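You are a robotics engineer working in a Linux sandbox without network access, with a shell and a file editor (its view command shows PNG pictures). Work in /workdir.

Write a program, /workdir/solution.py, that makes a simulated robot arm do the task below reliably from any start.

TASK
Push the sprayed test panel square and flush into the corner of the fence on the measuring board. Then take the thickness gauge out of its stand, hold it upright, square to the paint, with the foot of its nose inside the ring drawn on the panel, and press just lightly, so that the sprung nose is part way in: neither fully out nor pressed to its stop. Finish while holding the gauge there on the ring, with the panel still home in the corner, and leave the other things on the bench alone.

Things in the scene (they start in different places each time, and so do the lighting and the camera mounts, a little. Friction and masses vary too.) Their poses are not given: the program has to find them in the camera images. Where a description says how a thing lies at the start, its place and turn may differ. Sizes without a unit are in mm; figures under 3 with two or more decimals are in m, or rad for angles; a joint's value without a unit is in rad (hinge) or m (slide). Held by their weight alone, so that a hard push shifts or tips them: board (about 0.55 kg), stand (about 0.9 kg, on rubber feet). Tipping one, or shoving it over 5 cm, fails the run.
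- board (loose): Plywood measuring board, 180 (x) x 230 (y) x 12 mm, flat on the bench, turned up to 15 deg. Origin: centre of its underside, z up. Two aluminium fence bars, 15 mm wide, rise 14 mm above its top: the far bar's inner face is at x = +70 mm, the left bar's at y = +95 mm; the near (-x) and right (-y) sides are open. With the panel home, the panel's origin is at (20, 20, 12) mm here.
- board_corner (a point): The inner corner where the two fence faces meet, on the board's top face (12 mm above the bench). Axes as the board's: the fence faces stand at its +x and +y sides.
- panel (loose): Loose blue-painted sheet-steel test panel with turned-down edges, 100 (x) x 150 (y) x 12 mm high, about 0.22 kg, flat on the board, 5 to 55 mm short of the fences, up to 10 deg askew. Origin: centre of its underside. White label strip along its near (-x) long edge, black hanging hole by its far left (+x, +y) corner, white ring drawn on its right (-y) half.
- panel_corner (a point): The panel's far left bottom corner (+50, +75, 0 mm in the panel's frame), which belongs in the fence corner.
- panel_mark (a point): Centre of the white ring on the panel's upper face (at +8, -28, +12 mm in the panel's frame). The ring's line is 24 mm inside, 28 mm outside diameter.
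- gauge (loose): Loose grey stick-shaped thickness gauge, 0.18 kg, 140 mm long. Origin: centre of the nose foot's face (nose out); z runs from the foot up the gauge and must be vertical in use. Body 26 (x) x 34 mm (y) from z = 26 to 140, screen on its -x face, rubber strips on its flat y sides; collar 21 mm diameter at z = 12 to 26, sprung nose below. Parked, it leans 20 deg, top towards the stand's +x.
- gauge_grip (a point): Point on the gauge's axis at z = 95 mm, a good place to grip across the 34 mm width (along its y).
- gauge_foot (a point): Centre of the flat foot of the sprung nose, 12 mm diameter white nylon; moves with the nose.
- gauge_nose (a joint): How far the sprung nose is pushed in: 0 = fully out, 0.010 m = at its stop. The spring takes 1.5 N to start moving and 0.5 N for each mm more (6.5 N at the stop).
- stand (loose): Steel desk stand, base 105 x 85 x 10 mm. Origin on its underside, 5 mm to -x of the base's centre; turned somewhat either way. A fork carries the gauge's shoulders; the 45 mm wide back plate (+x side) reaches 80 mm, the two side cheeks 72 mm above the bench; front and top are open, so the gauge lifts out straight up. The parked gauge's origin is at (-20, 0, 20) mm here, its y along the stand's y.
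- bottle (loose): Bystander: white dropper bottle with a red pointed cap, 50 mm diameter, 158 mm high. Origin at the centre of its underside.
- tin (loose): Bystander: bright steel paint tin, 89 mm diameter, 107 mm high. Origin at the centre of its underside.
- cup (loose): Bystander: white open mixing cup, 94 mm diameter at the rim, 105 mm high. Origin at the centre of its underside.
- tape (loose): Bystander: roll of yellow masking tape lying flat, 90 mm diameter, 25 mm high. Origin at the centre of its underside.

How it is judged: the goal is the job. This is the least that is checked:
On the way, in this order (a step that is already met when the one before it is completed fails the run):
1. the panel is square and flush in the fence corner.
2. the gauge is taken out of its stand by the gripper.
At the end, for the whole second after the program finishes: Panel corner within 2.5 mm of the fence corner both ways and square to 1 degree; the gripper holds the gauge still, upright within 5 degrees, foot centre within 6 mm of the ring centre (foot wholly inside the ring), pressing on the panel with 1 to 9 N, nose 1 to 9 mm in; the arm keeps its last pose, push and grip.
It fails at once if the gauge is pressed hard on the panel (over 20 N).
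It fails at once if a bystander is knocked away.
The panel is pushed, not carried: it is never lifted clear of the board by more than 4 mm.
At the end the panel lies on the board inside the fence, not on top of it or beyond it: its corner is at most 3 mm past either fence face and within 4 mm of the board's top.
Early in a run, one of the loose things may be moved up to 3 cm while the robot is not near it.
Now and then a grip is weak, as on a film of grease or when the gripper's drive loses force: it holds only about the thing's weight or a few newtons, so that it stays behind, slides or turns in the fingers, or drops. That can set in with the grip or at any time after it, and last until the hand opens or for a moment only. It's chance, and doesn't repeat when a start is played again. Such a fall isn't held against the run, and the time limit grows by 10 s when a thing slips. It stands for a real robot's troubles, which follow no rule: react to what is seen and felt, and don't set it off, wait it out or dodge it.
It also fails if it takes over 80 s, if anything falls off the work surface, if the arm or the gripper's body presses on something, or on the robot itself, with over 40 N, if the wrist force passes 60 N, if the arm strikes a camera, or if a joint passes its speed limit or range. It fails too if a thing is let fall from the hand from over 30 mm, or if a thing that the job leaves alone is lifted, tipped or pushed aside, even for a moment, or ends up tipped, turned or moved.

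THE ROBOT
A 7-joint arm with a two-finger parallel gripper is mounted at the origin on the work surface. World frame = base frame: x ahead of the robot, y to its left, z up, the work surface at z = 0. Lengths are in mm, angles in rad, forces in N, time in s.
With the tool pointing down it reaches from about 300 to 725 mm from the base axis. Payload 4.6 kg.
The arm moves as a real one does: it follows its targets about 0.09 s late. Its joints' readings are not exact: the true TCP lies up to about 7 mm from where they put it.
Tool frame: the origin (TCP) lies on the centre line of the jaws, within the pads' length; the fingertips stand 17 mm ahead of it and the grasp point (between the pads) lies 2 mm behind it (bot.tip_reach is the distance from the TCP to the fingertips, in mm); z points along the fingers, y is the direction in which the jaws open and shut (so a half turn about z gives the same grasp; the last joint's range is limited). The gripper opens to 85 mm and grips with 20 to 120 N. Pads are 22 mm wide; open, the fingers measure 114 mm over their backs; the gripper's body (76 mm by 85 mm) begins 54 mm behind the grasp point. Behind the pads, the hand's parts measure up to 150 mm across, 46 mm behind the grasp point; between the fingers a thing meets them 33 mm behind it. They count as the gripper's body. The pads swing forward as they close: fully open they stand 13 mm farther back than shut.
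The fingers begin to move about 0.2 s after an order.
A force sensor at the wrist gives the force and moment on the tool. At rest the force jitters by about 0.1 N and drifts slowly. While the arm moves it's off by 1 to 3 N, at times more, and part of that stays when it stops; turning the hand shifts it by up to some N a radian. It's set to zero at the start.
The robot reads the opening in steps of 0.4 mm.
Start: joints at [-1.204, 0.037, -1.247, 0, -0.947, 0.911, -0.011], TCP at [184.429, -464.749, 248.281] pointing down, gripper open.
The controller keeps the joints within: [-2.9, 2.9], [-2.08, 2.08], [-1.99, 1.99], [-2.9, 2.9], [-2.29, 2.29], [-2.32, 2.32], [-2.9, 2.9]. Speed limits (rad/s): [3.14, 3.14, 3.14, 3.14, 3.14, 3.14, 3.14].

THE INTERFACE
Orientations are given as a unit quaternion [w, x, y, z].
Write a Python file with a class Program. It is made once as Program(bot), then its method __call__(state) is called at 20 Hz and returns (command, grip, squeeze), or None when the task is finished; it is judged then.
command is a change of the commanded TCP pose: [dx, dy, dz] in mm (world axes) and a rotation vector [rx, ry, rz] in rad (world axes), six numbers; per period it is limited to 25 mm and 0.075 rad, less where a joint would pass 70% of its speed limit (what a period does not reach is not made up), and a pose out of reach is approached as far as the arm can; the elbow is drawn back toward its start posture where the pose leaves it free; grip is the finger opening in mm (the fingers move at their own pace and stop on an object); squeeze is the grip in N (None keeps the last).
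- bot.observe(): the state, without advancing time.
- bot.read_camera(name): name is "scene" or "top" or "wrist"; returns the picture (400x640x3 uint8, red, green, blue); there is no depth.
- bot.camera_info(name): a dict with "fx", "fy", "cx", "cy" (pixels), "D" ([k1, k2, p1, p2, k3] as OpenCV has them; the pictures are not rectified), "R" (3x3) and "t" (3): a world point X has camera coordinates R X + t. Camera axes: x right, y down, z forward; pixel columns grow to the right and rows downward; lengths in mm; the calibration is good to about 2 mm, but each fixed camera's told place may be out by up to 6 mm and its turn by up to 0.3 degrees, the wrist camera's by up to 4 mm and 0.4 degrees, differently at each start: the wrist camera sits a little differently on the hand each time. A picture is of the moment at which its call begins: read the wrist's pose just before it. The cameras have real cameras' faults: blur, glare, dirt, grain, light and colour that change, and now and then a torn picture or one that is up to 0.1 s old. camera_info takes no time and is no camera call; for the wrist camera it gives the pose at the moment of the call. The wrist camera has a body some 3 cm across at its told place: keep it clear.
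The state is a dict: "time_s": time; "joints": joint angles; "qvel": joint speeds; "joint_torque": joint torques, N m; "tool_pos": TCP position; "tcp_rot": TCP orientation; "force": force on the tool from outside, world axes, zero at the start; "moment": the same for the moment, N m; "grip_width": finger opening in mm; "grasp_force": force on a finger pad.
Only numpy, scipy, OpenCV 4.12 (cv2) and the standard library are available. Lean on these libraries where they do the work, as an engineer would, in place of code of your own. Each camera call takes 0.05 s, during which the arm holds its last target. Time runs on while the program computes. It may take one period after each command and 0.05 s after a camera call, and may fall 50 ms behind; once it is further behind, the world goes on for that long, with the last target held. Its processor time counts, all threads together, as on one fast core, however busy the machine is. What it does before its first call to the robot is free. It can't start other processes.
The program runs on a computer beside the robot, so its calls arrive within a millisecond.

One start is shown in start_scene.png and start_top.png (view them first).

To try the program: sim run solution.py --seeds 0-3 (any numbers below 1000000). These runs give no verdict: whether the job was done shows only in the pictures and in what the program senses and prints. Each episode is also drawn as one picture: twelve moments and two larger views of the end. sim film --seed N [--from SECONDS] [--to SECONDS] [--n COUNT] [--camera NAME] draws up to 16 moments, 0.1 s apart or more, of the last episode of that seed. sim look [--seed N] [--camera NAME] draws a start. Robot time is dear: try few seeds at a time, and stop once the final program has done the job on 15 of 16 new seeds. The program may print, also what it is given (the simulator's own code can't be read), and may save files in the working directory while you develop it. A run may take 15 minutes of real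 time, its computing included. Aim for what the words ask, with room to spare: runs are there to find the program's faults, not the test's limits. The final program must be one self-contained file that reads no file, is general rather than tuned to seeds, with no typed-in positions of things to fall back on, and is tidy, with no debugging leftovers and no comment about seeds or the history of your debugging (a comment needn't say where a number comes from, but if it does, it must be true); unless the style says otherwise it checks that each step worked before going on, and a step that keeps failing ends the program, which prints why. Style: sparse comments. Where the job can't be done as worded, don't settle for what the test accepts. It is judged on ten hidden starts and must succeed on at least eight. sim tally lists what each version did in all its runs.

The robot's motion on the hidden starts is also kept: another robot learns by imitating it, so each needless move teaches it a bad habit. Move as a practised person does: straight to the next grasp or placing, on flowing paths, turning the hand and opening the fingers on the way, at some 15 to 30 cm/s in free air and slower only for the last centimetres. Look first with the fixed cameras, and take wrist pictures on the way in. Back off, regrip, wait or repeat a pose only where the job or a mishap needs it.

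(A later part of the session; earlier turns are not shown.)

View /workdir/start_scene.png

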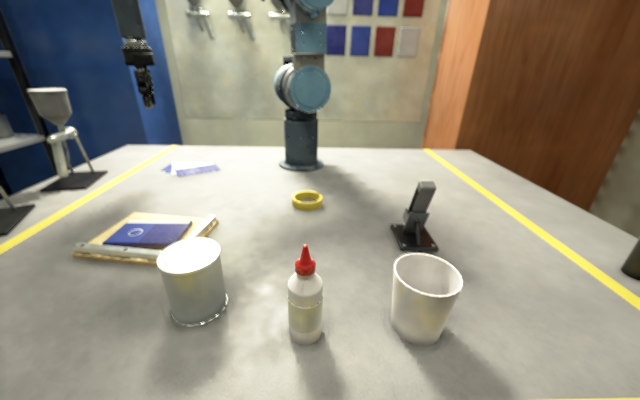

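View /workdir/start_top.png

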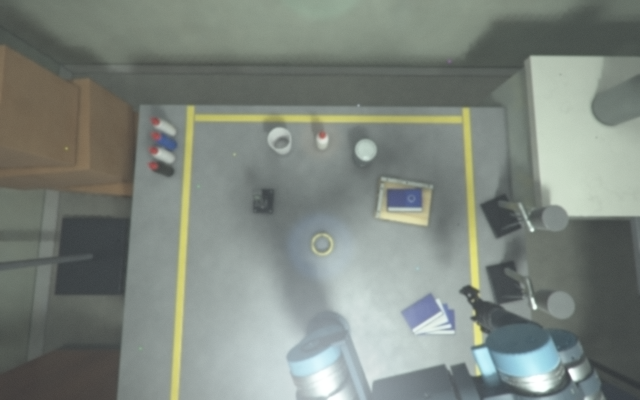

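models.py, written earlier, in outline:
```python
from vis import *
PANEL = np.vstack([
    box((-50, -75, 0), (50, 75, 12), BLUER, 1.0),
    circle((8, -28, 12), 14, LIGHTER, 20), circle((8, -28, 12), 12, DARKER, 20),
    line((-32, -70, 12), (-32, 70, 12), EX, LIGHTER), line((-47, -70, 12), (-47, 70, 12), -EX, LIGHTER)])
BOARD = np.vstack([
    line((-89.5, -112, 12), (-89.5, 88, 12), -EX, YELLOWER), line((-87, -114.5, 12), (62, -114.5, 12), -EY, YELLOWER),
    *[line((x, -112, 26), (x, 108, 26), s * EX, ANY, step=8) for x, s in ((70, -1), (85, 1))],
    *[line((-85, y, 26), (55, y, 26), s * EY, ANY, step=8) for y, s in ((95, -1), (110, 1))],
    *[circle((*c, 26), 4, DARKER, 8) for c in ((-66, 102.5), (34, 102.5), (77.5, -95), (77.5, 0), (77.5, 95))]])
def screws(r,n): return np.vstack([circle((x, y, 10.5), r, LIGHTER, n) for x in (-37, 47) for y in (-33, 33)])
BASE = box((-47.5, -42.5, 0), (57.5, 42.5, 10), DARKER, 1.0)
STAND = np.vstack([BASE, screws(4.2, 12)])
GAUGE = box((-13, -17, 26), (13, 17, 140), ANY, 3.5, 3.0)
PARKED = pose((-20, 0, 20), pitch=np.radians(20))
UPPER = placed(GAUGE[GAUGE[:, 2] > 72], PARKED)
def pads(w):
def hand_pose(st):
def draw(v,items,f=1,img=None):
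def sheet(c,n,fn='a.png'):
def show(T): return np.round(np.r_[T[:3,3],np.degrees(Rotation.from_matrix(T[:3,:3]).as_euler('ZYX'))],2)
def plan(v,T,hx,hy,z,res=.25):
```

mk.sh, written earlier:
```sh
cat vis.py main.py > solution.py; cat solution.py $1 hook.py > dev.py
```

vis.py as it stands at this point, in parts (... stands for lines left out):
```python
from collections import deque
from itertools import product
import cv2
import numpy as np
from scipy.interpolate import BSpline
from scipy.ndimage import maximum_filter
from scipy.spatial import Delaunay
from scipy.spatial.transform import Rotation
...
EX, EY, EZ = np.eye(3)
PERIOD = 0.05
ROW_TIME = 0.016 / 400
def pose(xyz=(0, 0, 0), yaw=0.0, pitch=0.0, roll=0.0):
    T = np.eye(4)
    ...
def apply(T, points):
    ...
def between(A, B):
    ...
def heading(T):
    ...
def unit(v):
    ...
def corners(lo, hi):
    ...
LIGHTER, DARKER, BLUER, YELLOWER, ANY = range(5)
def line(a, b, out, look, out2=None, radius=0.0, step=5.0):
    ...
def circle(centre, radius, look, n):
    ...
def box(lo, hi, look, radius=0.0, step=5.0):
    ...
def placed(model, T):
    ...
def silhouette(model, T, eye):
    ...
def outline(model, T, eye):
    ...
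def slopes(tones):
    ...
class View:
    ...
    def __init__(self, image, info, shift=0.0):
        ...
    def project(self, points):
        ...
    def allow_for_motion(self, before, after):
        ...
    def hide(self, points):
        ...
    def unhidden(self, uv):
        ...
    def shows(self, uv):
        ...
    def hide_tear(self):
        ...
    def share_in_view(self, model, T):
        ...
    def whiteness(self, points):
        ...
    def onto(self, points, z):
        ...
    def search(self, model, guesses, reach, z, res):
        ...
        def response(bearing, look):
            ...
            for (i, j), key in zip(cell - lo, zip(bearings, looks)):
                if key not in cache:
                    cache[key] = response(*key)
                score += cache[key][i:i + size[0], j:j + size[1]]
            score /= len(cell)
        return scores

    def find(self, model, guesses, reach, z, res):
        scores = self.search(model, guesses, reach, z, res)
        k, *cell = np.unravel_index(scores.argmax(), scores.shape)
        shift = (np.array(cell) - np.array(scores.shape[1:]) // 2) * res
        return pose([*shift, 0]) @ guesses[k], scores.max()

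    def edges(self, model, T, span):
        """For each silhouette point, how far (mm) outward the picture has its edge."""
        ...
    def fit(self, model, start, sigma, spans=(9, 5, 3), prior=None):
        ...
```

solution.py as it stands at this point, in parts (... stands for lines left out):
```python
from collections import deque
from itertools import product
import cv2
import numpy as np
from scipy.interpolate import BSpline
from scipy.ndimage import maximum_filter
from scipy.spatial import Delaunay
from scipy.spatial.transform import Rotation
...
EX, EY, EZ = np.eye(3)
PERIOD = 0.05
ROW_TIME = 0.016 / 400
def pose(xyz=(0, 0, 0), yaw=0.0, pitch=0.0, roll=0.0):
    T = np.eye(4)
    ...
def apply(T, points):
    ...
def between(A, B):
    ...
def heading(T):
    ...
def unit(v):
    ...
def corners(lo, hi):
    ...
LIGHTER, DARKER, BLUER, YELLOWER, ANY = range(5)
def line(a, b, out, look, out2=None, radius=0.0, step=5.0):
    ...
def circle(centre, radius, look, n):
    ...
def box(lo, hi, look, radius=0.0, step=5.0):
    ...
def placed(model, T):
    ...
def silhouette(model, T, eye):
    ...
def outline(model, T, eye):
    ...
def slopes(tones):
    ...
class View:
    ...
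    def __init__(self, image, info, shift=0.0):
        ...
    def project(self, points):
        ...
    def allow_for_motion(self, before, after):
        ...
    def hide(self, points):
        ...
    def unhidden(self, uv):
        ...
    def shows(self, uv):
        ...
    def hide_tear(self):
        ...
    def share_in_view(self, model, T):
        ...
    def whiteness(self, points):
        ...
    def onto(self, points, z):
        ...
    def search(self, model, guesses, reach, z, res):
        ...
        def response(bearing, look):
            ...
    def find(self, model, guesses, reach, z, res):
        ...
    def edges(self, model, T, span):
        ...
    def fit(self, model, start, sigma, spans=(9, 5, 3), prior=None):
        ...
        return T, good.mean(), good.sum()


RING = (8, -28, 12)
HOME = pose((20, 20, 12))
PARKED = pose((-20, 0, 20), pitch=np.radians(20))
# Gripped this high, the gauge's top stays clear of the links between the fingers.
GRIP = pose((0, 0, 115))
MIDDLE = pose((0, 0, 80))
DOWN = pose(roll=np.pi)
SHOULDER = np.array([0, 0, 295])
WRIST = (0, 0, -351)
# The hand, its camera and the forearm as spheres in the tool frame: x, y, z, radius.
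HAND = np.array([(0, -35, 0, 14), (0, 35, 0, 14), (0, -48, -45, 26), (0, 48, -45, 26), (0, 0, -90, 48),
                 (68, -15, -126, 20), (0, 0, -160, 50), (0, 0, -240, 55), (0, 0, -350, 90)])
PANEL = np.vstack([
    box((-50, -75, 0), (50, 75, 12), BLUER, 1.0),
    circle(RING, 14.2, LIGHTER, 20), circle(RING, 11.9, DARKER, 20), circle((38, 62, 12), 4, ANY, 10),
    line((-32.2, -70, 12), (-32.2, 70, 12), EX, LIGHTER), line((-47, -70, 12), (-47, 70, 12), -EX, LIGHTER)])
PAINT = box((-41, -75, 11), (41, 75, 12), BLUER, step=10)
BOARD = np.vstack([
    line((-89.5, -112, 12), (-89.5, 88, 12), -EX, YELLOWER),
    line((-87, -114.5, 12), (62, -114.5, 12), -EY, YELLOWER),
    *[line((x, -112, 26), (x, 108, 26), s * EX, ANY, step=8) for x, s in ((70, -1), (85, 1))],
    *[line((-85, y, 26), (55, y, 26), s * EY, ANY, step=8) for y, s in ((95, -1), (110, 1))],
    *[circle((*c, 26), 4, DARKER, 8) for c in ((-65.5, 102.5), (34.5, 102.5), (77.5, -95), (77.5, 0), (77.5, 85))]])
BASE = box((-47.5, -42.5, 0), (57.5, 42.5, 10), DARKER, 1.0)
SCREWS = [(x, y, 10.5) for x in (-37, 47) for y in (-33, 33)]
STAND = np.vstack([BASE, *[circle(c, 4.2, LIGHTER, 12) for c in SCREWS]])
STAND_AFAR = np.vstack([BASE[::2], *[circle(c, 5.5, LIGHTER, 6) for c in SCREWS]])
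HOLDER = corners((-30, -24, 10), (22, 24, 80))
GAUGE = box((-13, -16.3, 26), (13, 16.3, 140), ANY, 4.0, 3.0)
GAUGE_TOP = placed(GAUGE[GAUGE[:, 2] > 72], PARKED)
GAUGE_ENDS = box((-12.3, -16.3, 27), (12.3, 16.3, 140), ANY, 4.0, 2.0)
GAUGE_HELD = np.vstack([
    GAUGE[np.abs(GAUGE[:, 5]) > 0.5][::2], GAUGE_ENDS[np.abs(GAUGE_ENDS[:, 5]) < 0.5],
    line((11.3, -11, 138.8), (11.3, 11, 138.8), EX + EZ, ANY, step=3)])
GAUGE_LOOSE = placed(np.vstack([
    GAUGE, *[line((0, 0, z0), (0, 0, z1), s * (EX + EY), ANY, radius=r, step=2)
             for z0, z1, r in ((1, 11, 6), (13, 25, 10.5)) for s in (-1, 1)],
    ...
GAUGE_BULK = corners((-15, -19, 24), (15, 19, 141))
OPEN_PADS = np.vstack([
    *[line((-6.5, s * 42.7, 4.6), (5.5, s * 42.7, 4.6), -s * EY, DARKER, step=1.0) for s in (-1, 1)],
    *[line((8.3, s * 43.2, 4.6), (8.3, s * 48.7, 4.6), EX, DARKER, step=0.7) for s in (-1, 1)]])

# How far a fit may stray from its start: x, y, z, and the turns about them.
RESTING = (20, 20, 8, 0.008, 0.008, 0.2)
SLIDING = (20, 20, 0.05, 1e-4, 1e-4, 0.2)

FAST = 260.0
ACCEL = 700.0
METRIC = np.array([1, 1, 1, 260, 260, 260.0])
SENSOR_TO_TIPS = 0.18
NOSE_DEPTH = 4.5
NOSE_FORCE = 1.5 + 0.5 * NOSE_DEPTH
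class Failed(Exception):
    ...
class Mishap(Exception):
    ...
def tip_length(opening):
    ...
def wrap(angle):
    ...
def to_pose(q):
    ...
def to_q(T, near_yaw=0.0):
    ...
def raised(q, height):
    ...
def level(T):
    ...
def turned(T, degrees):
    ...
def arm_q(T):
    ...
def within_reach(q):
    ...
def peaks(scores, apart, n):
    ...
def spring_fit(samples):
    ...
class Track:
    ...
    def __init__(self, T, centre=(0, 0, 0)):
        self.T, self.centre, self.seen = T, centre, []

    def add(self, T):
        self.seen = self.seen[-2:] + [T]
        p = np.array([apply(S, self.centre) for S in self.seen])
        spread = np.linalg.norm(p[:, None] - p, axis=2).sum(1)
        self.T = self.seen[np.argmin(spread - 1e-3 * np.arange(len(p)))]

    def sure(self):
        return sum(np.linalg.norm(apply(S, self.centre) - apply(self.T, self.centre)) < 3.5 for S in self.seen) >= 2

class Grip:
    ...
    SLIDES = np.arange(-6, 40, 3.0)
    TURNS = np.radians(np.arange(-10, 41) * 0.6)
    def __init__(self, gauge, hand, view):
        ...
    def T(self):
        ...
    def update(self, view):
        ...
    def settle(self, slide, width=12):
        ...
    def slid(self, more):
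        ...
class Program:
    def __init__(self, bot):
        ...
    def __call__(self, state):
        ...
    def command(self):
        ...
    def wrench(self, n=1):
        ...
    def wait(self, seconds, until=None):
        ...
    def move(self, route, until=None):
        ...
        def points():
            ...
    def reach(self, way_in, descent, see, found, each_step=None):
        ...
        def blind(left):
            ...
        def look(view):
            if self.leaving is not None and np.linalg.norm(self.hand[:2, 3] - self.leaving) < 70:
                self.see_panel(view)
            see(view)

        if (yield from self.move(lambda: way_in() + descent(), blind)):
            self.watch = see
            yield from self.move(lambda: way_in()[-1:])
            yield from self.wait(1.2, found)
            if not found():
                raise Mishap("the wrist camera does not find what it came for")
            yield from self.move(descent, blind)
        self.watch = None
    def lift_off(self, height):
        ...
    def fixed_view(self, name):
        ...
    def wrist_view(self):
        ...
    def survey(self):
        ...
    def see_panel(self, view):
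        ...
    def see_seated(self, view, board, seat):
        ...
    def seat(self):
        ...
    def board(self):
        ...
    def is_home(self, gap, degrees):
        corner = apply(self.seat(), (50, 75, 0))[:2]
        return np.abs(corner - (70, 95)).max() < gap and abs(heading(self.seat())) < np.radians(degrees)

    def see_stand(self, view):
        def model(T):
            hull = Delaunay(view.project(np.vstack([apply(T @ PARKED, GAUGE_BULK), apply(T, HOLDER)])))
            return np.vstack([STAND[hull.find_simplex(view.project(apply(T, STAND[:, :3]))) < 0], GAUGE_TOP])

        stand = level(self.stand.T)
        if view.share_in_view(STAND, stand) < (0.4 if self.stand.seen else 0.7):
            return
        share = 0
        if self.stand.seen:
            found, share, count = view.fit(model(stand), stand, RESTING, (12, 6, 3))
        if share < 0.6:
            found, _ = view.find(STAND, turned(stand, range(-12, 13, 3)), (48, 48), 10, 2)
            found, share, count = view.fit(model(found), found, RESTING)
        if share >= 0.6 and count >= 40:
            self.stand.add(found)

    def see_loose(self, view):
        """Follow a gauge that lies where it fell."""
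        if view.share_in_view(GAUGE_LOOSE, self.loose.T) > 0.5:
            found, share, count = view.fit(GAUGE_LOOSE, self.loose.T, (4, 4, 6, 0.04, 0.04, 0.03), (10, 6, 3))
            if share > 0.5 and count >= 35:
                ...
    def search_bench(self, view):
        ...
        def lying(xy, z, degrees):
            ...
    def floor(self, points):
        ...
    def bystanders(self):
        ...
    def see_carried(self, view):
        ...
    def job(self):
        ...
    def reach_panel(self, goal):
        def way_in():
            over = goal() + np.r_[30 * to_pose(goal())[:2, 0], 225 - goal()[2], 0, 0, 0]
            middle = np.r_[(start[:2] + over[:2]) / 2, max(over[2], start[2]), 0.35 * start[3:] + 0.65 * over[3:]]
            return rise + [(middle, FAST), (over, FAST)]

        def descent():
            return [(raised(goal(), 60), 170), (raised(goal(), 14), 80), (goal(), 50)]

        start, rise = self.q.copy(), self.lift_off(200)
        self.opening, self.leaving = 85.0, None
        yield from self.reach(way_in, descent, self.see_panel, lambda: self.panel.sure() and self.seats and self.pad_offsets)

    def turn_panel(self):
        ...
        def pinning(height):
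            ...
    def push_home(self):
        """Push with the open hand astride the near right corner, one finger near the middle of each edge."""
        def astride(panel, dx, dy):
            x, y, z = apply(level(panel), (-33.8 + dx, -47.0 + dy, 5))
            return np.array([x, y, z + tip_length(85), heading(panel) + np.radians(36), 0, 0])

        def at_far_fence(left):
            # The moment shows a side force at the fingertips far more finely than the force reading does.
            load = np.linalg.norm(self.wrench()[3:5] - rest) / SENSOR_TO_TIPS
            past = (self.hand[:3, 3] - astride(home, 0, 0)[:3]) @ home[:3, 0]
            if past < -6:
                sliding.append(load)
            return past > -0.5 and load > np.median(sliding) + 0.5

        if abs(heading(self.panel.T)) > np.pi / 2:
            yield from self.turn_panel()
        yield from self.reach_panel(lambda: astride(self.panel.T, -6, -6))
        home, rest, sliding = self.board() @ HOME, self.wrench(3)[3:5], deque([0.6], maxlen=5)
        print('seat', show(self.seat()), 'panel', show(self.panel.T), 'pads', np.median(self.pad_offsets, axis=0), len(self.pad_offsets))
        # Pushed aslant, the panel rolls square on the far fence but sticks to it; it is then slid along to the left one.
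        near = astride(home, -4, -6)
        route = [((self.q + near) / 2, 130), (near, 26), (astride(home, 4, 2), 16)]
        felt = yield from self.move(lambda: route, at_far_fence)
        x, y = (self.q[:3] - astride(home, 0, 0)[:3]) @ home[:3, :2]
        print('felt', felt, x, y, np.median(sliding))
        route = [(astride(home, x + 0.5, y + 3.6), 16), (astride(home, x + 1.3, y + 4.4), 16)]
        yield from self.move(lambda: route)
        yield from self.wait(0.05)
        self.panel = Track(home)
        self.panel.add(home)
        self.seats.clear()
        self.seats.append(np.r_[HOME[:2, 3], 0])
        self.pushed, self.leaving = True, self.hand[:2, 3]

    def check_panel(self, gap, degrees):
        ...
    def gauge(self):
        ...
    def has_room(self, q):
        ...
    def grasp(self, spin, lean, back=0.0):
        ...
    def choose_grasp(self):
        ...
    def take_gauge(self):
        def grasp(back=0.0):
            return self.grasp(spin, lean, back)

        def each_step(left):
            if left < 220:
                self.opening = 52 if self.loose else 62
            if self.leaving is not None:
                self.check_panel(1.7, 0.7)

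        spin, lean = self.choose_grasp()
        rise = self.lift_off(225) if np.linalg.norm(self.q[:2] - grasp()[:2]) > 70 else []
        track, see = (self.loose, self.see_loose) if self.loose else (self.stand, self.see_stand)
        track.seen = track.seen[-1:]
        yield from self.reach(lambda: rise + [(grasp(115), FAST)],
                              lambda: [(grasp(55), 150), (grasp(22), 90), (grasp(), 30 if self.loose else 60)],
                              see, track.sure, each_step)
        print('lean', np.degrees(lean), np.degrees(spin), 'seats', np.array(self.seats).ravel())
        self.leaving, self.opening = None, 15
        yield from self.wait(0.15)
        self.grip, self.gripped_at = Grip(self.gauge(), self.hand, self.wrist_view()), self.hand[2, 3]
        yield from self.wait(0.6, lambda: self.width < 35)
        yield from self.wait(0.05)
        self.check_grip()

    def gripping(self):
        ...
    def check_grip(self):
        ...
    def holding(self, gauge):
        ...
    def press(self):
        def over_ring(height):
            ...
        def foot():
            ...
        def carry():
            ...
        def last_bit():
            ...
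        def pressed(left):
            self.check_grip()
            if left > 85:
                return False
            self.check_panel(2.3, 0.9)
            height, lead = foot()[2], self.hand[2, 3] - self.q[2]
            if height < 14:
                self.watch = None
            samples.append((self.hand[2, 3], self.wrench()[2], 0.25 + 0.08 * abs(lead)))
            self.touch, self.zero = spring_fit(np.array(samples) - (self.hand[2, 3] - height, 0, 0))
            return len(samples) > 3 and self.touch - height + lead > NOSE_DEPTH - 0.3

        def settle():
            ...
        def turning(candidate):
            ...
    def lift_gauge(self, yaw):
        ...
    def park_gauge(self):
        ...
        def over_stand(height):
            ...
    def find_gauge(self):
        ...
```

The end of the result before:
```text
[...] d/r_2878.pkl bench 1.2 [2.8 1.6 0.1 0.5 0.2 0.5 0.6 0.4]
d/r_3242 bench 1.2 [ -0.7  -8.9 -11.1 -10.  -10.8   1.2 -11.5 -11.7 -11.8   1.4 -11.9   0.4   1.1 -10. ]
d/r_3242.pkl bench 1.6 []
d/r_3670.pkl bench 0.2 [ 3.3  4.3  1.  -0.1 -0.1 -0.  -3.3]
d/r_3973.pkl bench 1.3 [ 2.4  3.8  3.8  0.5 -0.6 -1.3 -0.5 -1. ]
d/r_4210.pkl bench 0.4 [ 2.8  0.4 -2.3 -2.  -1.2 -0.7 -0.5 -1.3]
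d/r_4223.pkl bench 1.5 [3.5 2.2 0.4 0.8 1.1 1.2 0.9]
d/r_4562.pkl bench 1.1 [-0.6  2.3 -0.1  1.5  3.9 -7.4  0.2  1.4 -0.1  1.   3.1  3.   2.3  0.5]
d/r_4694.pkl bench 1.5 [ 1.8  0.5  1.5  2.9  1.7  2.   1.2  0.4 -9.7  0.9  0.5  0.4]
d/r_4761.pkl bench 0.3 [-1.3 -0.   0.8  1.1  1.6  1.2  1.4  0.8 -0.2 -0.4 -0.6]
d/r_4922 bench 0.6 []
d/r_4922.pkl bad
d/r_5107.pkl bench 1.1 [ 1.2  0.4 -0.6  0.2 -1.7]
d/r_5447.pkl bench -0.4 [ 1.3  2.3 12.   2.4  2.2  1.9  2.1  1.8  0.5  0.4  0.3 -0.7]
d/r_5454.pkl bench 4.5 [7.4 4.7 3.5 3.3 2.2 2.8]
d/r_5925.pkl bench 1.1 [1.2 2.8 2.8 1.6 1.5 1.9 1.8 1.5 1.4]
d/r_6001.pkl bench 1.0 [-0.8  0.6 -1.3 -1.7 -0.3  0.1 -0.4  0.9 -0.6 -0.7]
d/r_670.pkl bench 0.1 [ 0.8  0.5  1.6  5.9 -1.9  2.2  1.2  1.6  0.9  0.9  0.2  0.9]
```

```bash
cd /workdir && python - <<'EOF'
s=open('main.py').read()
def rep(a,b,n=1):
    global s
    assert s.count(a)>=1,a
    assert n==0 or s.count(a)==n,(a,s.count(a))
    s=s.replace(a,b)
rep("GRIP = pose((0, 0, 115))","GRIP = pose((0, 0, 118))")
rep("GAUGE_ENDS = ","GAUGE_CAP = GAUGE_TOP[GAUGE_TOP[:, 2] > 125]\nGAUGE_ENDS = ")
rep("SLIDING = (20","STANDING = (20, 20, 0.4, 0.006, 0.006, 0.2)\nSLIDING = (20")
rep('''        self.T, self.centre, self.seen = T, centre, []
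''','''        self.T, self.centre, self.seen, self.sure = T, centre, [], False
''')
rep('''        spread = np.linalg.norm(p[:, None] - p, axis=2).sum(1)
        self.T = self.seen[np.argmin(spread - 1e-3 * np.arange(len(p)))]

    def sure(self):
        return sum(np.linalg.norm(apply(S, self.centre) - apply(self.T, self.centre)) < 3.5 for S in self.seen) >= 2
''','''        apart = np.linalg.norm(p[:, None] - p, axis=2)
        k = np.argmin(apart.sum(1) - 1e-3 * np.arange(len(p)))
        agreed = (apart[k] < 3.5).sum() >= 2
        if agreed or not self.sure:
            self.T, self.sure = self.seen[k], agreed

    def doubt(self):
        self.seen, self.sure = [], False
''')
rep('''            yield from self.move(descent, blind)
''','''            yield from self.move(descent)
''')
rep("self.panel.sure() and","self.panel.sure and")
rep('''        track.seen = track.seen[-1:]
        yield from self.reach(lambda: rise + [(grasp(115), FAST)],
                              lambda: [(grasp(55), 150), (grasp(22), 90), (grasp(), 30 if self.loose else 60)],
                              see, track.sure, each_step)
''','''        track.doubt()
        yield from self.reach(lambda: rise + [(grasp(115, 0.2), FAST)],
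                              lambda: [(grasp(55, 0.8), 170), (grasp(22), 90), (grasp(), 30 if self.loose else 60)],
                              see, lambda: track.sure, each_step)
''')
rep('''        def grasp(back=0.0):
            return self.grasp(spin, lean, back)
''','''        def grasp(back=0.0, tilt=1.0):
            # Tilting late keeps the whole stand in the wrist picture.
            return self.grasp(spin, lean, back) * np.r_[1, 1, 1, 1, [1 if self.loose else tilt] * 2]
''')
rep('''        stand = level(self.stand.T)
        if view.share_in_view(STAND, stand) < (0.4 if self.stand.seen else 0.7):
            return
        share = 0
        if self.stand.seen:
            found, share, count = view.fit(model(stand), stand, RESTING, (12, 6, 3))
        if share < 0.6:
            found, _ = view.find(STAND, turned(stand, range(-12, 13, 3)), (48, 48), 10, 2)
            found, share, count = view.fit(model(found), found, RESTING)
        if share >= 0.6 and count >= 40:
            self.stand.add(found)
''','''        stand = pose((*self.stand.T[:2, 3], self.bench), heading(self.stand.T))
        if view.share_in_view(STAND, stand) < 0.45:
            return
        share = 0
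        if self.stand.seen:
            found, share, count = view.fit(model(stand), stand, STANDING, (12, 6, 3))
        if share < 0.7:
            guesses = turned(stand, range(-12, 13, 3))
            found, _ = view.find(STAND, guesses, (48, 48), 10, 2, 0.4 * view.search(GAUGE_CAP, guesses, (48, 48), 140, 2))
            found, share, count = view.fit(model(found), found, STANDING)
        if share >= 0.62 and count >= 45:
            self.stand.add(found)

    def recheck_stand(self):
        """Look from above whether the stand has been moved since the survey."""
        top, stand = self.fixed_view("top"), level(self.stand.T)
        was, still = (view.find(STAND_AFAR, [stand], (8, 8), 10, 4)[1] for view in (self.top, top))
        found, score = top.find(STAND_AFAR, turned(stand, range(-16, 17, 8)), (40, 40), 10, 4)
        print('recheck', was, still, score, show(stand), show(found))
        if score > max(0.75 * was, 1.25 * still):
            self.stand.T = found
''')
rep('''        yield from self.wait(0.05)
        self.panel = Track(home)
''','''        if not self.stand.seen:
            self.recheck_stand()
        self.panel, self.bench = Track(home), home[2, 3] - 12.7
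''')
rep('''        return np.abs(corner - (70, 95)).max() < gap and abs(heading(self.seat())) < np.radians(degrees)
''','''        short = (70, 95) - corner
        return short.max() < gap and short.min() > -5 and abs(heading(self.seat())) < np.radians(degrees)
''')
rep('''            if left > 85:
                return False
            self.check_panel(2.3, 0.9)
            height, lead = foot()[2], self.hand[2, 3] - self.q[2]
            if height < 14:
                self.watch = None
''','''            if left > 85:
                return False
            height, lead = foot()[2], self.hand[2, 3] - self.q[2]
            if height < 14:
                self.watch = None
                self.check_panel(2.3, 0.9)
''')
open('main.py','w').write(s)
s=open('vis.py').read()
rep('''    def find(self, model, guesses, reach, z, res):
        scores = self.search(model, guesses, reach, z, res)
''','''    def find(self, model, guesses, reach, z, res, other_scores=0):
        scores = self.search(model, guesses, reach, z, res) + other_scores
''')
open('vis.py','w').write(s)
EOF
sh mk.sh; cat models.py | tail -40 | head -30
```

```text
def screws(r,n): return np.vstack([circle((x, y, 10.5), r, LIGHTER, n) for x in (-37, 47) for y in (-33, 33)])
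BASE = box((-47.5, -42.5, 0), (57.5, 42.5, 10), DARKER, 1.0)
STAND = np.vstack([BASE, screws(4.2, 12)])
GAUGE = box((-13, -17, 26), (13, 17, 140), ANY, 3.5, 3.0)
PARKED = pose((-20, 0, 20), pitch=np.radians(20))
UPPER = placed(GAUGE[GAUGE[:, 2] > 72], PARKED)
def pads(w):
    tip=4.0
    return np.vstack([np.vstack([line((-4, s*w/2, tip), (8, s*w/2, tip), -s*EY, DARKER, step=1.0),
       line((11, s*(w/2+.5), tip), (11, s*(w/2+6), tip), EX, DARKER, step=.7)]) for s in (-1,1)])
def hand_pose(st):
    T=pose(st['tool_pos']);T[:3,:3]=Rotation.from_quat(st['tcp_rot'],scalar_first=True).as_matrix();return T
def draw(v,items,f=1,img=None):
    im=cv2.resize(v.image[...,::-1],None,fx=f,fy=f,interpolation=cv2.INTER_CUBIC)
    for m,T in items:
        p,n,l=outline(m,T,v.eye)
        for u in v.project(p):
            if abs(u).max()<2000: cv2.circle(im,tuple(np.int32(((u+.5)*f-.5)*8)),6,(0,0,255),-1,cv2.LINE_AA,3)
    return im
def sheet(c,n,fn='a.png'):
    c=list(c)
    while len(c)%n: c.append(c[0]*0)
    cv2.imwrite(fn,np.vstack([np.hstack(c[i:i+n]) for i in range(0,len(c),n)]))
def show(T): return np.round(np.r_[T[:3,3],np.degrees(Rotation.from_matrix(T[:3,:3]).as_euler('ZYX'))],2)
def plan(v,T,hx,hy,z,res=.25):
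    X,Y=np.meshgrid(np.arange(hx,-hx,-res),np.arange(hy,-hy,-res),indexing='ij')
    uv=v.project(apply(T,np.dstack([X,Y,X*0+z]))).astype(np.float32)
    im=cv2.remap(v.image[...,::-1].copy(),uv,None,cv2.INTER_CUBIC)
    for a in range(-hx//10*10,hx,10): cv2.putText(im,'-%d'%a if 0 else '_%d'%a,(0,int((hx-a)/res)),0,.35,(0,0,255))
    return im
```

```bash
cd /workdir && sed -i 's/home\[2, 3\] - 12.7/home[2, 3] - 12/' main.py && sh mk.sh && cat > replay.py <<'EOF'
import numpy as np
import dev
from dev import *
from models import load,hand_pose,draw,sheet
class Bot:
    def __init__(s,log,pics): s.log,s.pics=log,pics; s.t=np.array([l['time_s'] for l in log]); s.i=0; s.after=False
    def camera_info(s,n):
        _,_,st,ci,im=s.pics[s.i]
        if n!='wrist' or not s.after: return ci
        k=min(np.searchsorted(s.t,st['time_s']+0.04),len(s.t)-1); H0,H1=hand_pose(st),hand_pose(s.log[k]); dt=max(s.t[k]-st['time_s'],1e-3)
        D=np.eye(4); M=H1@np.linalg.inv(H0); f=0.05/dt
        D[:3,:3]=Rotation.from_rotvec(Rotation.from_matrix(M[:3,:3]).as_rotvec()*f).as_matrix(); p1=H0[:3,3]+f*(H1[:3,3]-H0[:3,3]); D[:3,3]=p1-D[:3,:3]@H0[:3,3]
        C=np.eye(4); C[:3,:3]=ci['R']; C[:3,3]=ci['t']; C=C@np.linalg.inv(D)
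        return dict(ci,R=C[:3,:3],t=C[:3,3])
    def read_camera(s,n): s.after=True; return s.pics[s.i][4]
def prog(name):
    log,pics,ev=load(name); b=Bot(log,pics); p=dev._P(b)
    fixed={}
    for i,x in enumerate(pics): fixed.setdefault(x[1],i)
    p.fixed_view=lambda n: View(pics[fixed[n]][4],pics[fixed[n]][3])
    p.survey()
    def view(i):
        b.i,b.after=i,False; st=pics[i][2]; p.hand,p.width=hand_pose(st),st['grip_width']; return p.wrist_view()
    return p,view,log,pics,ev
EOF
cat > t11.py <<'EOF'
import sys,glob,time
from replay import *
for f in sys.argv[1:]:
    p,view,log,pics,ev=prog(f)
    p.bench=np.median([e[3][2,3]-12 for e in ev if e[1]=='PANEL' and e[4]>.85 and pics[e[0]][1]=='wrist'])
    print(f,show(p.stand.T),p.bench); n=0
    for i,x in enumerate(pics):
        if x[1]!='wrist': continue
        if x[2]['grip_width']<40: break
        v=view(i); dev._ev.clear(); t=time.process_time(); k=len(p.stand.seen); old=p.stand.seen[-1:] 
        p.see_stand(v)
        if dev._ev and dev._ev[-1][1]=='other':
            e=dev._ev[-1]; n+=1
            print('  ',i,'z%.0f'%p.hand[2,3],len(dev._ev),show(e[3]).round(1),'%.2f'%e[4],e[5],'|',apply(p.stand.T,p.stand.centre).round(1),p.stand.sure,'%.0fms'%(1e3*(time.process_time()-t)))
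            if n>15: break
EOF
python t11.py 3242 4922 d/r_4562.pkl d/r_4694.pkl d/r_5447.pkl d/r_5454.pkl
```

```text
3242 [ 532. -144.    0.   -8.    0.    0.] 1.2271628110282666
   2 z238 1 [ 535.1 -141.9    1.2   -4.7   -0.     0. ] 0.89 49 | [ 555.3 -143.5  132.1] False 35ms
   20 z232 1 [ 534.5 -141.7    1.2   -5.4   -0.    -0. ] 0.70 45 | [ 554.8 -143.6  132.1] True 7ms
   21 z233 1 [ 534.3 -141.7    1.2   -5.1   -0.5   -0.1] 0.79 77 | [ 554.8 -143.6  132.1] True 9ms
   22 z234 1 [ 534.4 -141.8    1.2   -4.9   -0.2   -0. ] 0.71 85 | [ 554.2 -143.4  132.2] True 13ms
   23 z232 1 [ 534.3 -141.8    1.2   -5.3   -0.2    0.4] 0.83 95 | [ 554.2 -143.4  132.2] True 13ms
   24 z226 2 [ 534.  -146.4    1.1   -5.    -0.    -0.9] 0.47 50 | [ 554.2 -143.4  132.2] True 84ms
   25 z210 1 [ 534.2 -142.9    1.2   -5.     0.1    0.2] 0.75 76 | [ 553.9 -144.5  132.2] True 13ms
   26 z192 1 [ 534.4 -142.8    1.2   -4.7   -0.3    0.3] 0.86 107 | [ 553.9 -145.2  132.2] True 9ms
   27 z191 1 [ 534.2 -142.8    1.1   -4.6    0.1    0. ] 0.81 99 | [ 554.6 -145.   132.1] True 9ms
   28 z211 1 [ 534.4 -142.7    1.2   -4.7    0.1    0.3] 0.76 78 | [ 554.8 -145.   132.1] True 13ms
   29 z226 1 [ 534.  -143.2    1.2   -6.1    0.1    0. ] 0.82 84 | [ 554.8 -145.   132.1] True 14ms
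   30 z228 1 [ 534.4 -142.7    1.2   -4.8    0.     0.2] 0.76 77 | [ 554.6 -144.9  132.1] True 10ms
   31 z227 1 [ 534.5 -142.6    1.2   -4.8   -0.1    0.5] 0.90 91 | [ 554.4 -145.4  132.1] True 13ms
   32 z227 1 [ 534.4 -142.7    1.2   -4.8   -0.     0.3] 0.93 92 | [ 554.6 -145.   132.1] True 14ms
   33 z225 1 [ 534.4 -142.7    1.2   -4.8   -0.     0.3] 0.83 89 | [ 554.5 -145.   132.2] True 9ms
   34 z212 1 [ 534.3 -142.7    1.2   -4.8   -0.     0.3] 0.87 90 | [ 554.5 -145.   132.2] True 9ms
4922 [ 512. -272.    0.   -8.    0.    0.] 0.6216661100281087
   22 z233 1 [ 530.1 -281.4    0.6  -10.    -0.     0. ] 0.79 30 | [ 532.2 -274.8  130.9] False 37ms
   23 z232 1 [ 530.6 -234.4    0.6   -3.3    0.2    0. ] 0.46 43 | [ 532.2 -274.8  130.9] False 70ms
   24 z231 1 [ 526.1 -283.3    0.6  -15.2    0.2   -0. ] 0.38 27 | [ 532.2 -274.8  130.9] False 71ms
   25 z227 1 [ 529.  -280.5    0.6   -9.8   -0.2   -0. ] 0.83 73 | [ 548.7 -283.8  131.6] False 85ms
   26 z220 1 [ 529.8 -280.8    0.7   -9.5   -0.3    0. ] 0.76 67 | [ 549.1 -284.2  131.7] True 16ms
   27 z209 2 [ 528.6 -280.8    0.6   -9.8   -0.    -0.4] 0.64 58 | [ 548.7 -283.8  131.6] True 114ms
   28 z190 2 [ 529.1 -280.7    0.6   -9.4   -0.3   -0.5] 0.70 65 | [ 548.8 -283.4  131.5] True 81ms
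   29 z189 1 [ 529.  -280.6    0.6   -9.3   -0.2   -0.6] 0.77 71 | [ 548.7 -282.9  131.5] True 13ms
   31 z232 2 [ 529.8 -281.     0.7   -9.5   -0.3    0. ] 0.68 61 | [ 548.7 -282.9  131.5] True 81ms
   32 z239 1 [ 530.1 -281.2    0.7   -9.4   -0.3    0. ] 0.71 63 | [ 549.2 -284.3  131.7] True 9ms
   33 z238 2 [ 529.7 -283.     0.6   -7.5   -0.3   -0.4] 0.45 40 | [ 549.2 -284.3  131.7] True 79ms
   34 z238 2 [ 530.2 -281.1    0.7   -9.3   -0.3    0. ] 0.69 61 | [ 549.5 -284.4  131.7] True 81ms
   35 z238 2 [ 533.9 -280.3    0.6   -3.5   -0.     0.1] 0.66 61 | [ 549.6 -284.4  131.7] True 80ms
   36 z238 2 [ 529.9 -281.1    0.7   -9.5   -0.3    0. ] 0.63 56 | [ 549.6 -284.4  131.7] True 81ms
   37 z238 2 [ 529.7 -283.1    0.6   -7.5   -0.3   -0.4] 0.47 41 | [ 549.6 -284.4  131.7] True 80ms
   38 z238 2 [ 529.7 -283.1    0.6   -7.5   -0.3   -0.4] 0.47 41 | [ 549.6 -284.4  131.7] True 74ms
d/r_4562.pkl [ 484. -176.    0.  -16.    0.    0.] 1.082875438701393
   2 z237 1 [ 492.7 -180.4    1.1  -15.2   -0.     0. ] 0.48 27 | [ 503.6 -181.6  130.9] False 41ms
   20 z232 1 [ 491.8 -180.4    1.1  -15.6   -0.     0. ] 0.64 39 | [ 503.6 -181.6  130.9] False 38ms
   22 z233 1 [ 490.7 -180.8    1.1  -17.1   -0.4   -0. ] 0.66 80 | [ 509.3 -186.5  132.1] False 75ms
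   23 z232 1 [ 491.3 -182.     1.2  -15.6   -0.4   -0.1] 0.72 83 | [ 510.  -186.9  132.2] True 11ms
   24 z230 2 [ 490.5 -182.4    1.   -16.    -0.2   -0.2] 0.61 65 | [ 510.  -186.9  132.2] True 81ms
   25 z224 1 [ 490.7 -182.8    1.1  -15.9   -0.2   -0.1] 0.75 74 | [ 510.  -186.9  132.2] True 10ms
   26 z212 1 [ 491.4 -183.2    1.1  -15.8    0.3   -0.3] 0.81 83 | [ 510.  -188.1  132.1] True 9ms
   27 z193 2 [ 495.4 -185.3    1.   -15.1    0.2   -0.3] 0.63 67 | [ 511.9 -188.4  131.8] True 88ms
   28 z170 1 [ 490.3 -182.8    1.   -16.4   -0.1   -0.3] 0.70 87 | [ 511.9 -188.4  131.8] True 14ms
   29 z158 2 [ 490.4 -182.7    1.2  -16.4   -0.4    0. ] 0.64 84 | [ 509.8 -187.9  131.9] True 94ms
   30 z172 1 [ 490.2 -183.     0.9  -16.3    0.1   -0.4] 0.74 91 | [ 509.8 -187.9  131.9] True 9ms
   31 z200 2 [ 491.9 -183.4    1.1  -15.5    0.3    0.2] 0.66 68 | [ 510.2 -187.9  131.7] True 82ms
   33 z239 1 [ 490.6 -182.9    1.1  -16.4   -0.2    0.4] 0.76 77 | [ 510.2 -187.9  131.7] True 9ms
   34 z234 1 [ 490.6 -183.     1.1  -16.4   -0.2    0.4] 0.74 75 | [ 509.6 -189.3  132. ] True 9ms
   35 z215 2 [ 491.8 -183.4    1.1  -15.7    0.1    0.3] 0.76 77 | [ 509.6 -189.3  132. ] True 87ms
   36 z193 2 [ 490.5 -183.     1.   -16.4    0.     0. ] 0.77 64 | [ 510.  -188.8  131.9] True 87ms
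d/r_4694.pkl [656. -84.   0. -16.   0.   0.] 1.5109511311849602
   6 z210 1 [669.9 -79.5   1.5 -16.3   0.   -0. ] 0.47 28 | [675.6 -89.6 130.9] False 40ms
   19 z229 1 [670.8 -80.2   1.5 -18.   -0.    0. ] 0.72 62 | [690.1 -86.5 132.4] False 49ms
   20 z233 1 [670.9 -80.5   1.4 -17.8  -0.2   0.1] 0.78 77 | [689.9 -86.8 132.4] True 13ms
   21 z235 1 [671.2 -80.9   1.5 -17.8  -0.9   0.5] 0.78 95 | [689.9 -86.8 132.4] True 14ms
   22 z235 1 [671.2 -81.1   1.6 -17.9  -0.8   0.6] 0.73 96 | [688.3 -87.5 132.7] True 9ms
   23 z235 1 [671.2 -81.1   1.5 -18.   -0.7  -0.1] 0.75 106 | [688.3 -87.5 132.7] True 10ms
   24 z232 1 [670.9 -81.5   1.5 -17.9  -0.    0. ] 0.83 49 | [689.1 -86.7 132.7] True 13ms
   25 z223 1 [670.8 -81.4   1.5 -17.8   0.1  -0.2] 0.86 100 | [690.3 -87.7 132.4] True 13ms
   26 z208 1 [670.5 -81.3   1.4 -17.8  -0.1  -0.2] 0.81 121 | [690.6 -87.2 132.3] True 10ms
   27 z183 2 [671.2 -79.5   1.5 -17.8  -0.    0. ] 0.51 37 | [690.6 -87.2 132.3] True 88ms
   28 z162 1 [670.  -81.4   1.5 -17.7  -0.6  -0.2] 0.84 125 | [689.9 -87.  132.3] True 14ms
   29 z146 1 [669.6 -81.3   1.4 -17.8  -0.3  -0.2] 0.81 113 | [688.4 -86.8 132.4] True 10ms
   30 z134 1 [669.4 -81.4   1.3 -17.8  -0.3  -0.2] 0.87 116 | [688.4 -86.8 132.4] True 10ms
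   31 z126 1 [669.3 -81.4   1.3 -17.7  -0.3  -0.3] 0.87 111 | [688.3 -87.  132.3] True 14ms
d/r_5447.pkl [ 524. -284.    0.  -48.    0.    0.] -0.36202210632083176
   24 z231 1 [ 533.5 -290.5   -0.4  -48.8   -0.2   -0. ] 0.71 36 | [ 537.6 -299.1  130.9] False 41ms
   26 z220 1 [ 533.4 -290.    -0.4  -48.3   -0.2   -0.6] 0.70 56 | [ 547.6 -304.1  130.6] False 79ms
   27 z208 2 [ 535.3 -293.1   -0.5  -48.2   -0.1   -0.4] 0.68 69 | [ 549.3 -307.5  130.4] False 95ms
   28 z189 2 [ 533.2 -290.    -0.3  -48.6   -0.4    0.2] 0.72 73 | [ 547.6 -304.1  130.6] True 94ms
   29 z189 2 [ 533.  -289.9   -0.3  -48.5   -0.3   -0.5] 0.60 61 | [ 547.6 -304.1  130.6] True 95ms
   30 z209 2 [ 531.3 -286.1   -0.3  -48.9   -0.6   -0.3] 0.59 61 | [ 547.6 -304.1  130.6] True 89ms
   31 z232 1 [ 533.1 -290.1   -0.3  -48.4   -0.2   -0.5] 0.75 76 | [ 547.2 -304.2  130.7] True 10ms
   32 z241 1 [ 533.2 -290.1   -0.3  -48.4   -0.2   -0.5] 0.82 84 | [ 547.2 -304.2  130.7] True 10ms
   33 z239 1 [ 533.2 -290.1   -0.3  -48.4   -0.2   -0.5] 0.84 85 | [ 547.2 -304.2  130.7] True 14ms
   34 z227 1 [ 533.6 -290.4   -0.2  -48.4   -0.4   -0.4] 0.83 94 | [ 547.1 -304.1  130.7] True 10ms
   35 z205 1 [ 533.6 -290.5   -0.1  -48.3   -0.4   -0.3] 0.72 84 | [ 547.2 -304.4  130.8] True 13ms
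   37 z164 1 [ 533.2 -290.    -0.1  -48.4   -0.1   -0.2] 0.86 78 | [ 547.1 -304.5  130.9] True 14ms
   38 z148 1 [ 533.1 -289.9   -0.2  -48.4    0.5   -0.6] 0.81 109 | [ 547.1 -304.5  130.9] True 10ms
   39 z136 1 [ 533.1 -289.8   -0.2  -48.4    0.6   -0.6] 0.74 104 | [ 548.4 -305.   130.5] True 14ms
   40 z127 2 [ 533.  -289.7   -0.3  -48.4   -0.3    0.2] 0.80 107 | [ 548.4 -305.   130.5] True 101ms
   41 z125 1 [ 533.  -289.6   -0.2  -48.4    0.     0. ] 0.80 106 | [ 546.5 -304.9  130.7] True 10ms
d/r_5454.pkl [660. 232.   0.   0.   0.   0.] 4.474533858236949
   26 z238 1 [666.9 219.1   4.5  -5.8  -0.1  -0. ] 0.58 43 | [680.4 232.  130.9] False 38ms
   27 z237 1 [668.5 221.8   4.4  -6.7  -0.3   0.1] 0.59 67 | [680.4 232.  130.9] False 66ms
   29 z234 1 [668.2 222.5   4.5  -6.4  -0.1   0.1] 0.48 70 | [680.4 232.  130.9] False 66ms
   30 z229 1 [668.3 223.    4.5  -6.5  -0.1   0.1] 0.68 111 | [688.3 220.6 135.5] False 74ms
   31 z222 1 [668.3 223.4   4.4  -6.6  -0.   -0.1] 0.70 102 | [688.4 221.3 135.3] True 9ms
   32 z213 1 [668.1 223.2   4.4  -6.6  -0.    0.2] 0.72 111 | [688.3 220.6 135.5] True 9ms
   33 z190 1 [668.  223.    4.3  -6.5   0.1  -0.3] 0.92 110 | [688.4 221.3 135.3] True 9ms
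   34 z168 1 [667.7 222.9   4.4  -6.5  -0.2  -0.3] 0.71 85 | [688.2 220.4 135.3] True 9ms
   35 z152 2 [667.6 222.7   4.3  -6.6  -0.   -0.1] 0.71 104 | [687.8 220.7 135.2] True 82ms
```

```bash
cd /workdir && python - <<'EOF'
s=open('main.py').read()
def rep(a,b,n=1):
    global s
    assert s.count(a)==n,(a,s.count(a))
    s=s.replace(a,b)
rep('''        if share < 0.7:
            guesses = turned(stand, range(-12, 13, 3))
            found, _ = view.find(STAND, guesses, (48, 48), 10, 2, 0.4 * view.search(GAUGE_CAP, guesses, (48, 48), 140, 2))
''','''        if share < 0.7 and not self.stand.sure:
            guesses = turned(stand, range(-12, 13, 4))
            cap = view.search(GAUGE_CAP[::2], guesses, (45, 45), 140, 2.5)
            found, _ = view.find(STAND, guesses, (45, 45), 10, 2.5, 0.4 * cap)
''')
open('main.py','w').write(s)
EOF
sh mk.sh; python t11.py 4922 d/r_5447.pkl d/r_5454.pkl | awk 'NR%1==0' | cut -c1-120 | grep -v "True 1[0-9]ms\|True 9ms"; sim run dev.py --seeds 0,17,18,20,21,22
```

```text
4922 [ 512. -272.    0.   -8.    0.    0.] 0.6216661100281087
   22 z233 1 [ 530.1 -281.4    0.6  -10.    -0.     0. ] 0.82 31 | [ 532.2 -274.8  130.9] False 29ms
   23 z232 1 [ 530.4 -234.2    0.6   -4.4    0.2    0. ] 0.46 42 | [ 532.2 -274.8  130.9] False 55ms
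   24 z231 1 [ 529.2 -280.9    0.6  -10.3   -0.4   -0. ] 0.69 57 | [ 548.3 -284.4  131.6] False 55ms
d/r_5447.pkl [ 524. -284.    0.  -48.    0.    0.] -0.36202210632083176
   24 z231 1 [ 533.6 -290.5   -0.4  -48.7   -0.1   -0. ] 0.71 36 | [ 537.6 -299.1  130.9] False 30ms
   26 z220 1 [ 533.4 -290.    -0.4  -48.3   -0.2   -0.6] 0.70 57 | [ 547.6 -304.1  130.5] False 61ms
   27 z208 2 [ 535.3 -293.1   -0.5  -48.2   -0.1   -0.4] 0.68 70 | [ 549.3 -307.5  130.4] False 70ms
   28 z189 2 [ 533.2 -290.    -0.3  -48.6   -0.4    0.2] 0.72 73 | [ 547.6 -304.1  130.5] True 72ms
d/r_5454.pkl [660. 232.   0.   0.   0.   0.] 4.474533858236949
   26 z238 1 [666.9 219.1   4.5  -6.1  -0.1  -0. ] 0.64 48 | [686.8 217.1 135.4] False 28ms
   27 z237 2 [668.5 221.8   4.5  -6.7  -0.3   0.1] 0.58 66 | [686.8 217.1 135.4] False 58ms
   29 z234 2 [668.1 222.6   4.5  -6.4  -0.4   0.1] 0.52 76 | [686.8 217.1 135.4] False 64ms
   30 z229 2 [668.3 223.1   4.5  -6.5  -0.1   0.1] 0.67 110 | [688.3 220.6 135.5] False 65ms
seed 0: ran (14.6 s, 0.2 s of it while the program computed)
  peaks (forces smoothed over 0.04 s; joint_speed as a share of its limit): {'wrist_N': 3.8, 'joint_speed': 0.35}
  printed:
    /workdir/d/r_3242
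    seat [ 1.33 -1.45 12.    6.95  0.    0.  ] panel [552.41 157.55  13.69  -6.73  -0.05   0.35] pads [-2.25  1.78 -0.67] 7
    felt True 1.9963196931117235 -0.05396932522319025 1.0037710262119557
    recheck 0.118869044 0.14941685 0.34479654 [ 532. -144.    0.   -8.    0.    0.] [ 528. -144.    0.   -8.    0.    0.]
    lean 0.0 0.0 seats [20.45 20.49  0.   20.48 20.49 -0.   20.48 20.65  0.  ]
    seats [20.48 20.6  -0.   20.4  20.8  -0.01 20.17 20.61 -0.01] grip (2, np.int64(9)) (2, 10) False
    press 1.0 3.541022313719025 [ 0.59  0.   -3.25] 0.05676892383948156
seed 17: ran (17.06 s, 0.21 s of it while the program computed)
  peaks (forces smoothed over 0.04 s; joint_speed as a share of its limit): {'wrist_N': 4.01, 'joint_speed': 0.36}
  printed:
    /workdir/d/r_4922
    seat [-19.29 -17.18  12.    -7.98   0.     0.  ] panel [487.12 262.37  13.21 -11.93  -0.33   0.31] pads [ 2.66 -0.04 -2.38] 7
    felt True 0.8951713433419816 -0.9578088383382386 0.7676794045957532
    recheck 0.14400394 0.11394889 0.32477185 [ 512. -272.    0.   -8.    0.    0.] [ 516. -272.    0.   -8.    0.    0.]
    lean 0.0 0.0 seats [19.96 20.19  0.   19.96 20.62  0.   19.97 20.79  0.  ]
    seats [20.15 20.34 -0.01 19.9  20.4  -0.   19.93 20.4  -0.  ] grip (2, np.int64(9)) (2, 10) False
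    press 0.5 3.1953337518036378 [ 0.67 -0.22 -3.59] 0.07231601093463744
seed 18: ran (16.35 s, 0.25 s of it while the program computed)
  peaks (forces smoothed over 0.04 s; joint_speed as a share of its limit): {'wrist_N': 4.08, 'joint_speed': 0.38}
  printed:
    /workdir/d/r_3983
    seat [-16.73 -15.27  12.     8.1    0.     0.  ] panel [ 493.67 -324.16   13.52   -4.2    -0.42    0.07] pads [-2.2   1.12 -2.22] 7
    felt True 1.2423904653339104 -0.8285878965192228 0.8655586505644173
    recheck 0.11629248 0.11920222 0.41459894 [552. 256.   0.  16.   0.   0.] [552. 256.   0.  16.   0.   0.]
    lean 4.0 0.0 seats [19.8  20.14 -0.   19.87 20.49  0.   19.83 20.45  0.  ]
    seats [19.97 20.21 -0.   20.03 20.34 -0.   20.06 20.32 -0.  ] grip (2, np.int64(10)) (2, 10) False
    press -0.25 3.551599785536169 [ 0.81 -0.83 -4.92] 0.06898363695909733
seed 20: ran (26.54 s, 0.44 s of it while the program computed)
  peaks (forces smoothed over 0.04 s; joint_speed as a share of its limit): {'wrist_N': 3.75, 'joint_speed': 0.22}
  printed:
    /workdir/d/r_1656
    seat [-9.19 -5.84 12.   -3.66  0.    0.  ] panel [ 579.93 -294.11   12.31   -3.     -0.57    0.18] pads [ 0.26  0.71 -1.05] 7
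    felt True 1.2235781369452936 -0.6924214042493613 0.903131882670735
    recheck 0.13930216 0.25612208 0.3775674 [476. 172.   0.  32.   0.   0.] [476. 172.   0.  32.   0.   0.]
    At 6.3 s the panel is not flush in the corner.
    seat [17.8  18.83 12.   -2.02  0.    0.  ] panel [ 611.23 -265.08   13.45   -2.06   -0.16    0.04] pads [ 0.26  0.71 -1.05] 7
    felt True 1.442493009648636 -0.5108687210474614 0.10960558333465847
    recheck 0.13930216 0.24197531 0.37432766 [476. 172.   0.  32.   0.   0.] [476. 172.   0.  32.   0.   0.]
    At 10.0 s the panel is not flush in the corner.
    seat [17.91 18.93 12.   -1.94  0.    0.  ] panel [ 616.16 -261.14   13.44   -3.3    -0.14    0.03] pads [ 0.26  0.71 -1.05] 7
    felt True 1.4988236974756128 -0.4577099479787259 0.09183069756157826
    recheck 0.13930216 0.23769544 0.3636906 [476. 172.   0.  32.   0.   0.] [476. 172.   0.  32.   0.   0.]
    At 13.9 s the panel is not flush in the corner.
    seat [18.01 19.06 12.   -1.81  0.    0.  ] panel [ 621.21 -257.21   13.5    -4.55   -0.16    0.03] pads [ 0.26  0.71 -1.05] 7
    felt True 1.5815776852968093 -0.3791921167473259 0.11369296522054405
    recheck 0.13930216 0.23675486 0.32282507 [476. 172.   0.  32.   0.   0.] [476. 172.   0.  32.   0.   0.]
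    At 17.6 s the panel is not flush in the corner.
    seat [18.11 19.1  12.   -1.8   0.    0.  ] panel [ 626.44 -253.6    13.26   -5.78   -0.14    0.  ] pads [ 0.26  0.71 -1.05] 7
    felt True 1.5964850644551887 -0.36516790262709026 0.04501007863195986
    recheck 0.13930216 0.26224357 0.4019223 [476. 172.   0.  32.   0.   0.] [476. 172.   0.  32.   0.   0.]
    At 21.4 s the panel is not flush in the corner.
    seat [18.29 19.16 12.   -1.65  0.    0.  ] panel [ 631.42 -250.     13.47   -6.96   -0.16    0.05] pads [ 0.26  0.71 -1.05] 7
    felt True 1.6962269516901702 -0.2709200099298563 0.11475885856418369
    recheck 0.13930216 0.27944604 0.40955755 [476. 172.   0.  32.   0.   0.] [476. 172.   0.  32.   0.   0.]
    At 25.1 s the panel is not flush in the corner.
    Giving up: too many mishaps
seed 21: ran (14.67 s, 0.12 s of it while the program computed)
  peaks (forces smoothed over 0.04 s; joint_speed as a share of its limit): {'wrist_N': 5.03, 'joint_speed': 0.39}
  printed:
    /workdir/d/r_3487
    seat [ -4.63 -18.75  12.     9.74   0.     0.  ] panel [620.14  65.44  13.57  -2.03  -0.5    0.17] pads [ 1.54  0.66 -0.8 ] 7
    felt True 1.176220509222731 -1.058814625537404 0.789258441008031
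    recheck 0.2147325 0.22609805 0.2778426 [ 612. -208.    0.    0.    0.    0.] [ 608. -212.    0.   -8.    0.    0.]
    lean 10.0 0.0 seats [19.88 20.19  0.   19.86 20.33  0.   19.88 20.59  0.  ]
    seats [19.93 21.61 -0.   20.27 20.27 -0.   20.11 20.24 -0.  ] grip (2, np.int64(9)) (2, 10) False
    press -0.25 3.574597555507083 [ 0.95 -0.28 -4.45] 0.07780001682625638
seed 22: ran (36.32 s, 0.32 s of it while the program computed)
  peaks (forces smoothed over 0.04 s; joint_speed as a share of its limit): {'wrist_N': 14.69, 'joint_speed': 0.46}
  printed:
    /workdir/d/r_5529
    seat [-23.    -4.65  12.     2.16   0.     0.  ] panel [ 598.79 -294.78   13.65    6.64   -0.51   -0.02] pads [-1.4   0.98  1.7 ] 7
    felt True 1.4458597137192573 -0.45220816582106166 0.9006092977631218
    recheck 0.14984557 0.16865857 0.32153824 [628. 228.   0.  48.   0.   0.] [624. 228.   0.  48.   0.   0.]
    At 15.8 s the panel is not flush in the corner.
    seat [17.13 18.66 12.   -2.36  0.    0.  ] panel [ 643.04 -263.53   13.74    1.16   -0.27   -0.13] pads [-1.4   0.98  1.7 ] 7
    felt True 1.190819060146402 -0.7429669236156944 0.12445559733943273
    recheck 0.16879424 0.18380114 0.30568638 [624. 228.   0.  48.   0.   0.] [624. 228.   0.  48.   0.   0.]
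    At 19.5 s the panel is not flush in the corner.
    seat [17.34 18.64 12.   -2.29  0.    0.  ] panel [ 648.68 -258.65   13.94   -0.2    -0.54    0.05] pads [-1.4   0.98  1.7 ] 7
    felt True 1.2495835781012017 -0.6900162851398206 0.1042845273626397
    recheck 0.16879424 0.18277194 0.3125043 [624. 228.   0.  48.   0.   0.] [624. 228.   0.  48.   0.   0.]
    At 23.6 s the panel is not flush in the corner.
    seat [17.52 18.76 12.   -1.99  0.    0.  ] panel [ 654.07 -254.17   13.97   -1.46   -0.65    0.06] pads [-1.4   0.98  1.7 ] 7
    felt True 1.4318492542362167 -0.5199987169462817 0.11282996899828973
    recheck 0.16879424 0.17469715 0.3083225 [624. 228.   0.  48.   0.   0.] [624. 228.   0.  48.   0.   0.]
    At 27.4 s the panel is not flush in the corner.
    seat [17.63 18.88 12.   -1.88  0.    0.  ] panel [ 660.68 -249.35   15.34   -2.91   -0.59   -0.03] pads [-1.4   0.98  1.7 ] 7
    felt True 1.5067495748624673 -0.4493981565969774 0.1405832131604046
    recheck 0.16879424 0.1785946 0.30055028 [624. 228.   0.  48.   0.   0.] [624. 228.   0.  48.   0.   0.]
    At 31.1 s the panel is not flush in the corner.
    seat [17.77 19.11 12.   -1.74  0.    0.  ] panel [ 666.37 -245.12   14.09   -4.25   -0.61    0.14] pads [-1.4   0.98  1.7 ] 7
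    felt True 1.5965130496244708 -0.36356714340223284 0.08017037269596736
    recheck 0.16879424 0.16288403 0.29702598 [624. 228.   0.  48.   0.   0.] [628. 228.   0.  48.   0.   0.]
    At 34.9 s the panel is not flush in the corner.
    Giving up: too many mishaps
seed 0 drawn, picture: /workdir/pics/film_53_0.png
seed 17 drawn, picture: /workdir/pics/film_53_17.png
seed 18 drawn, picture: /workdir/pics/film_53_18.png
seed 20 drawn, picture: /workdir/pics/film_53_20.png
seed 21 drawn, picture: /workdir/pics/film_53_21.png
seed 22 drawn, picture: /workdir/pics/film_53_22.png
6 run
```

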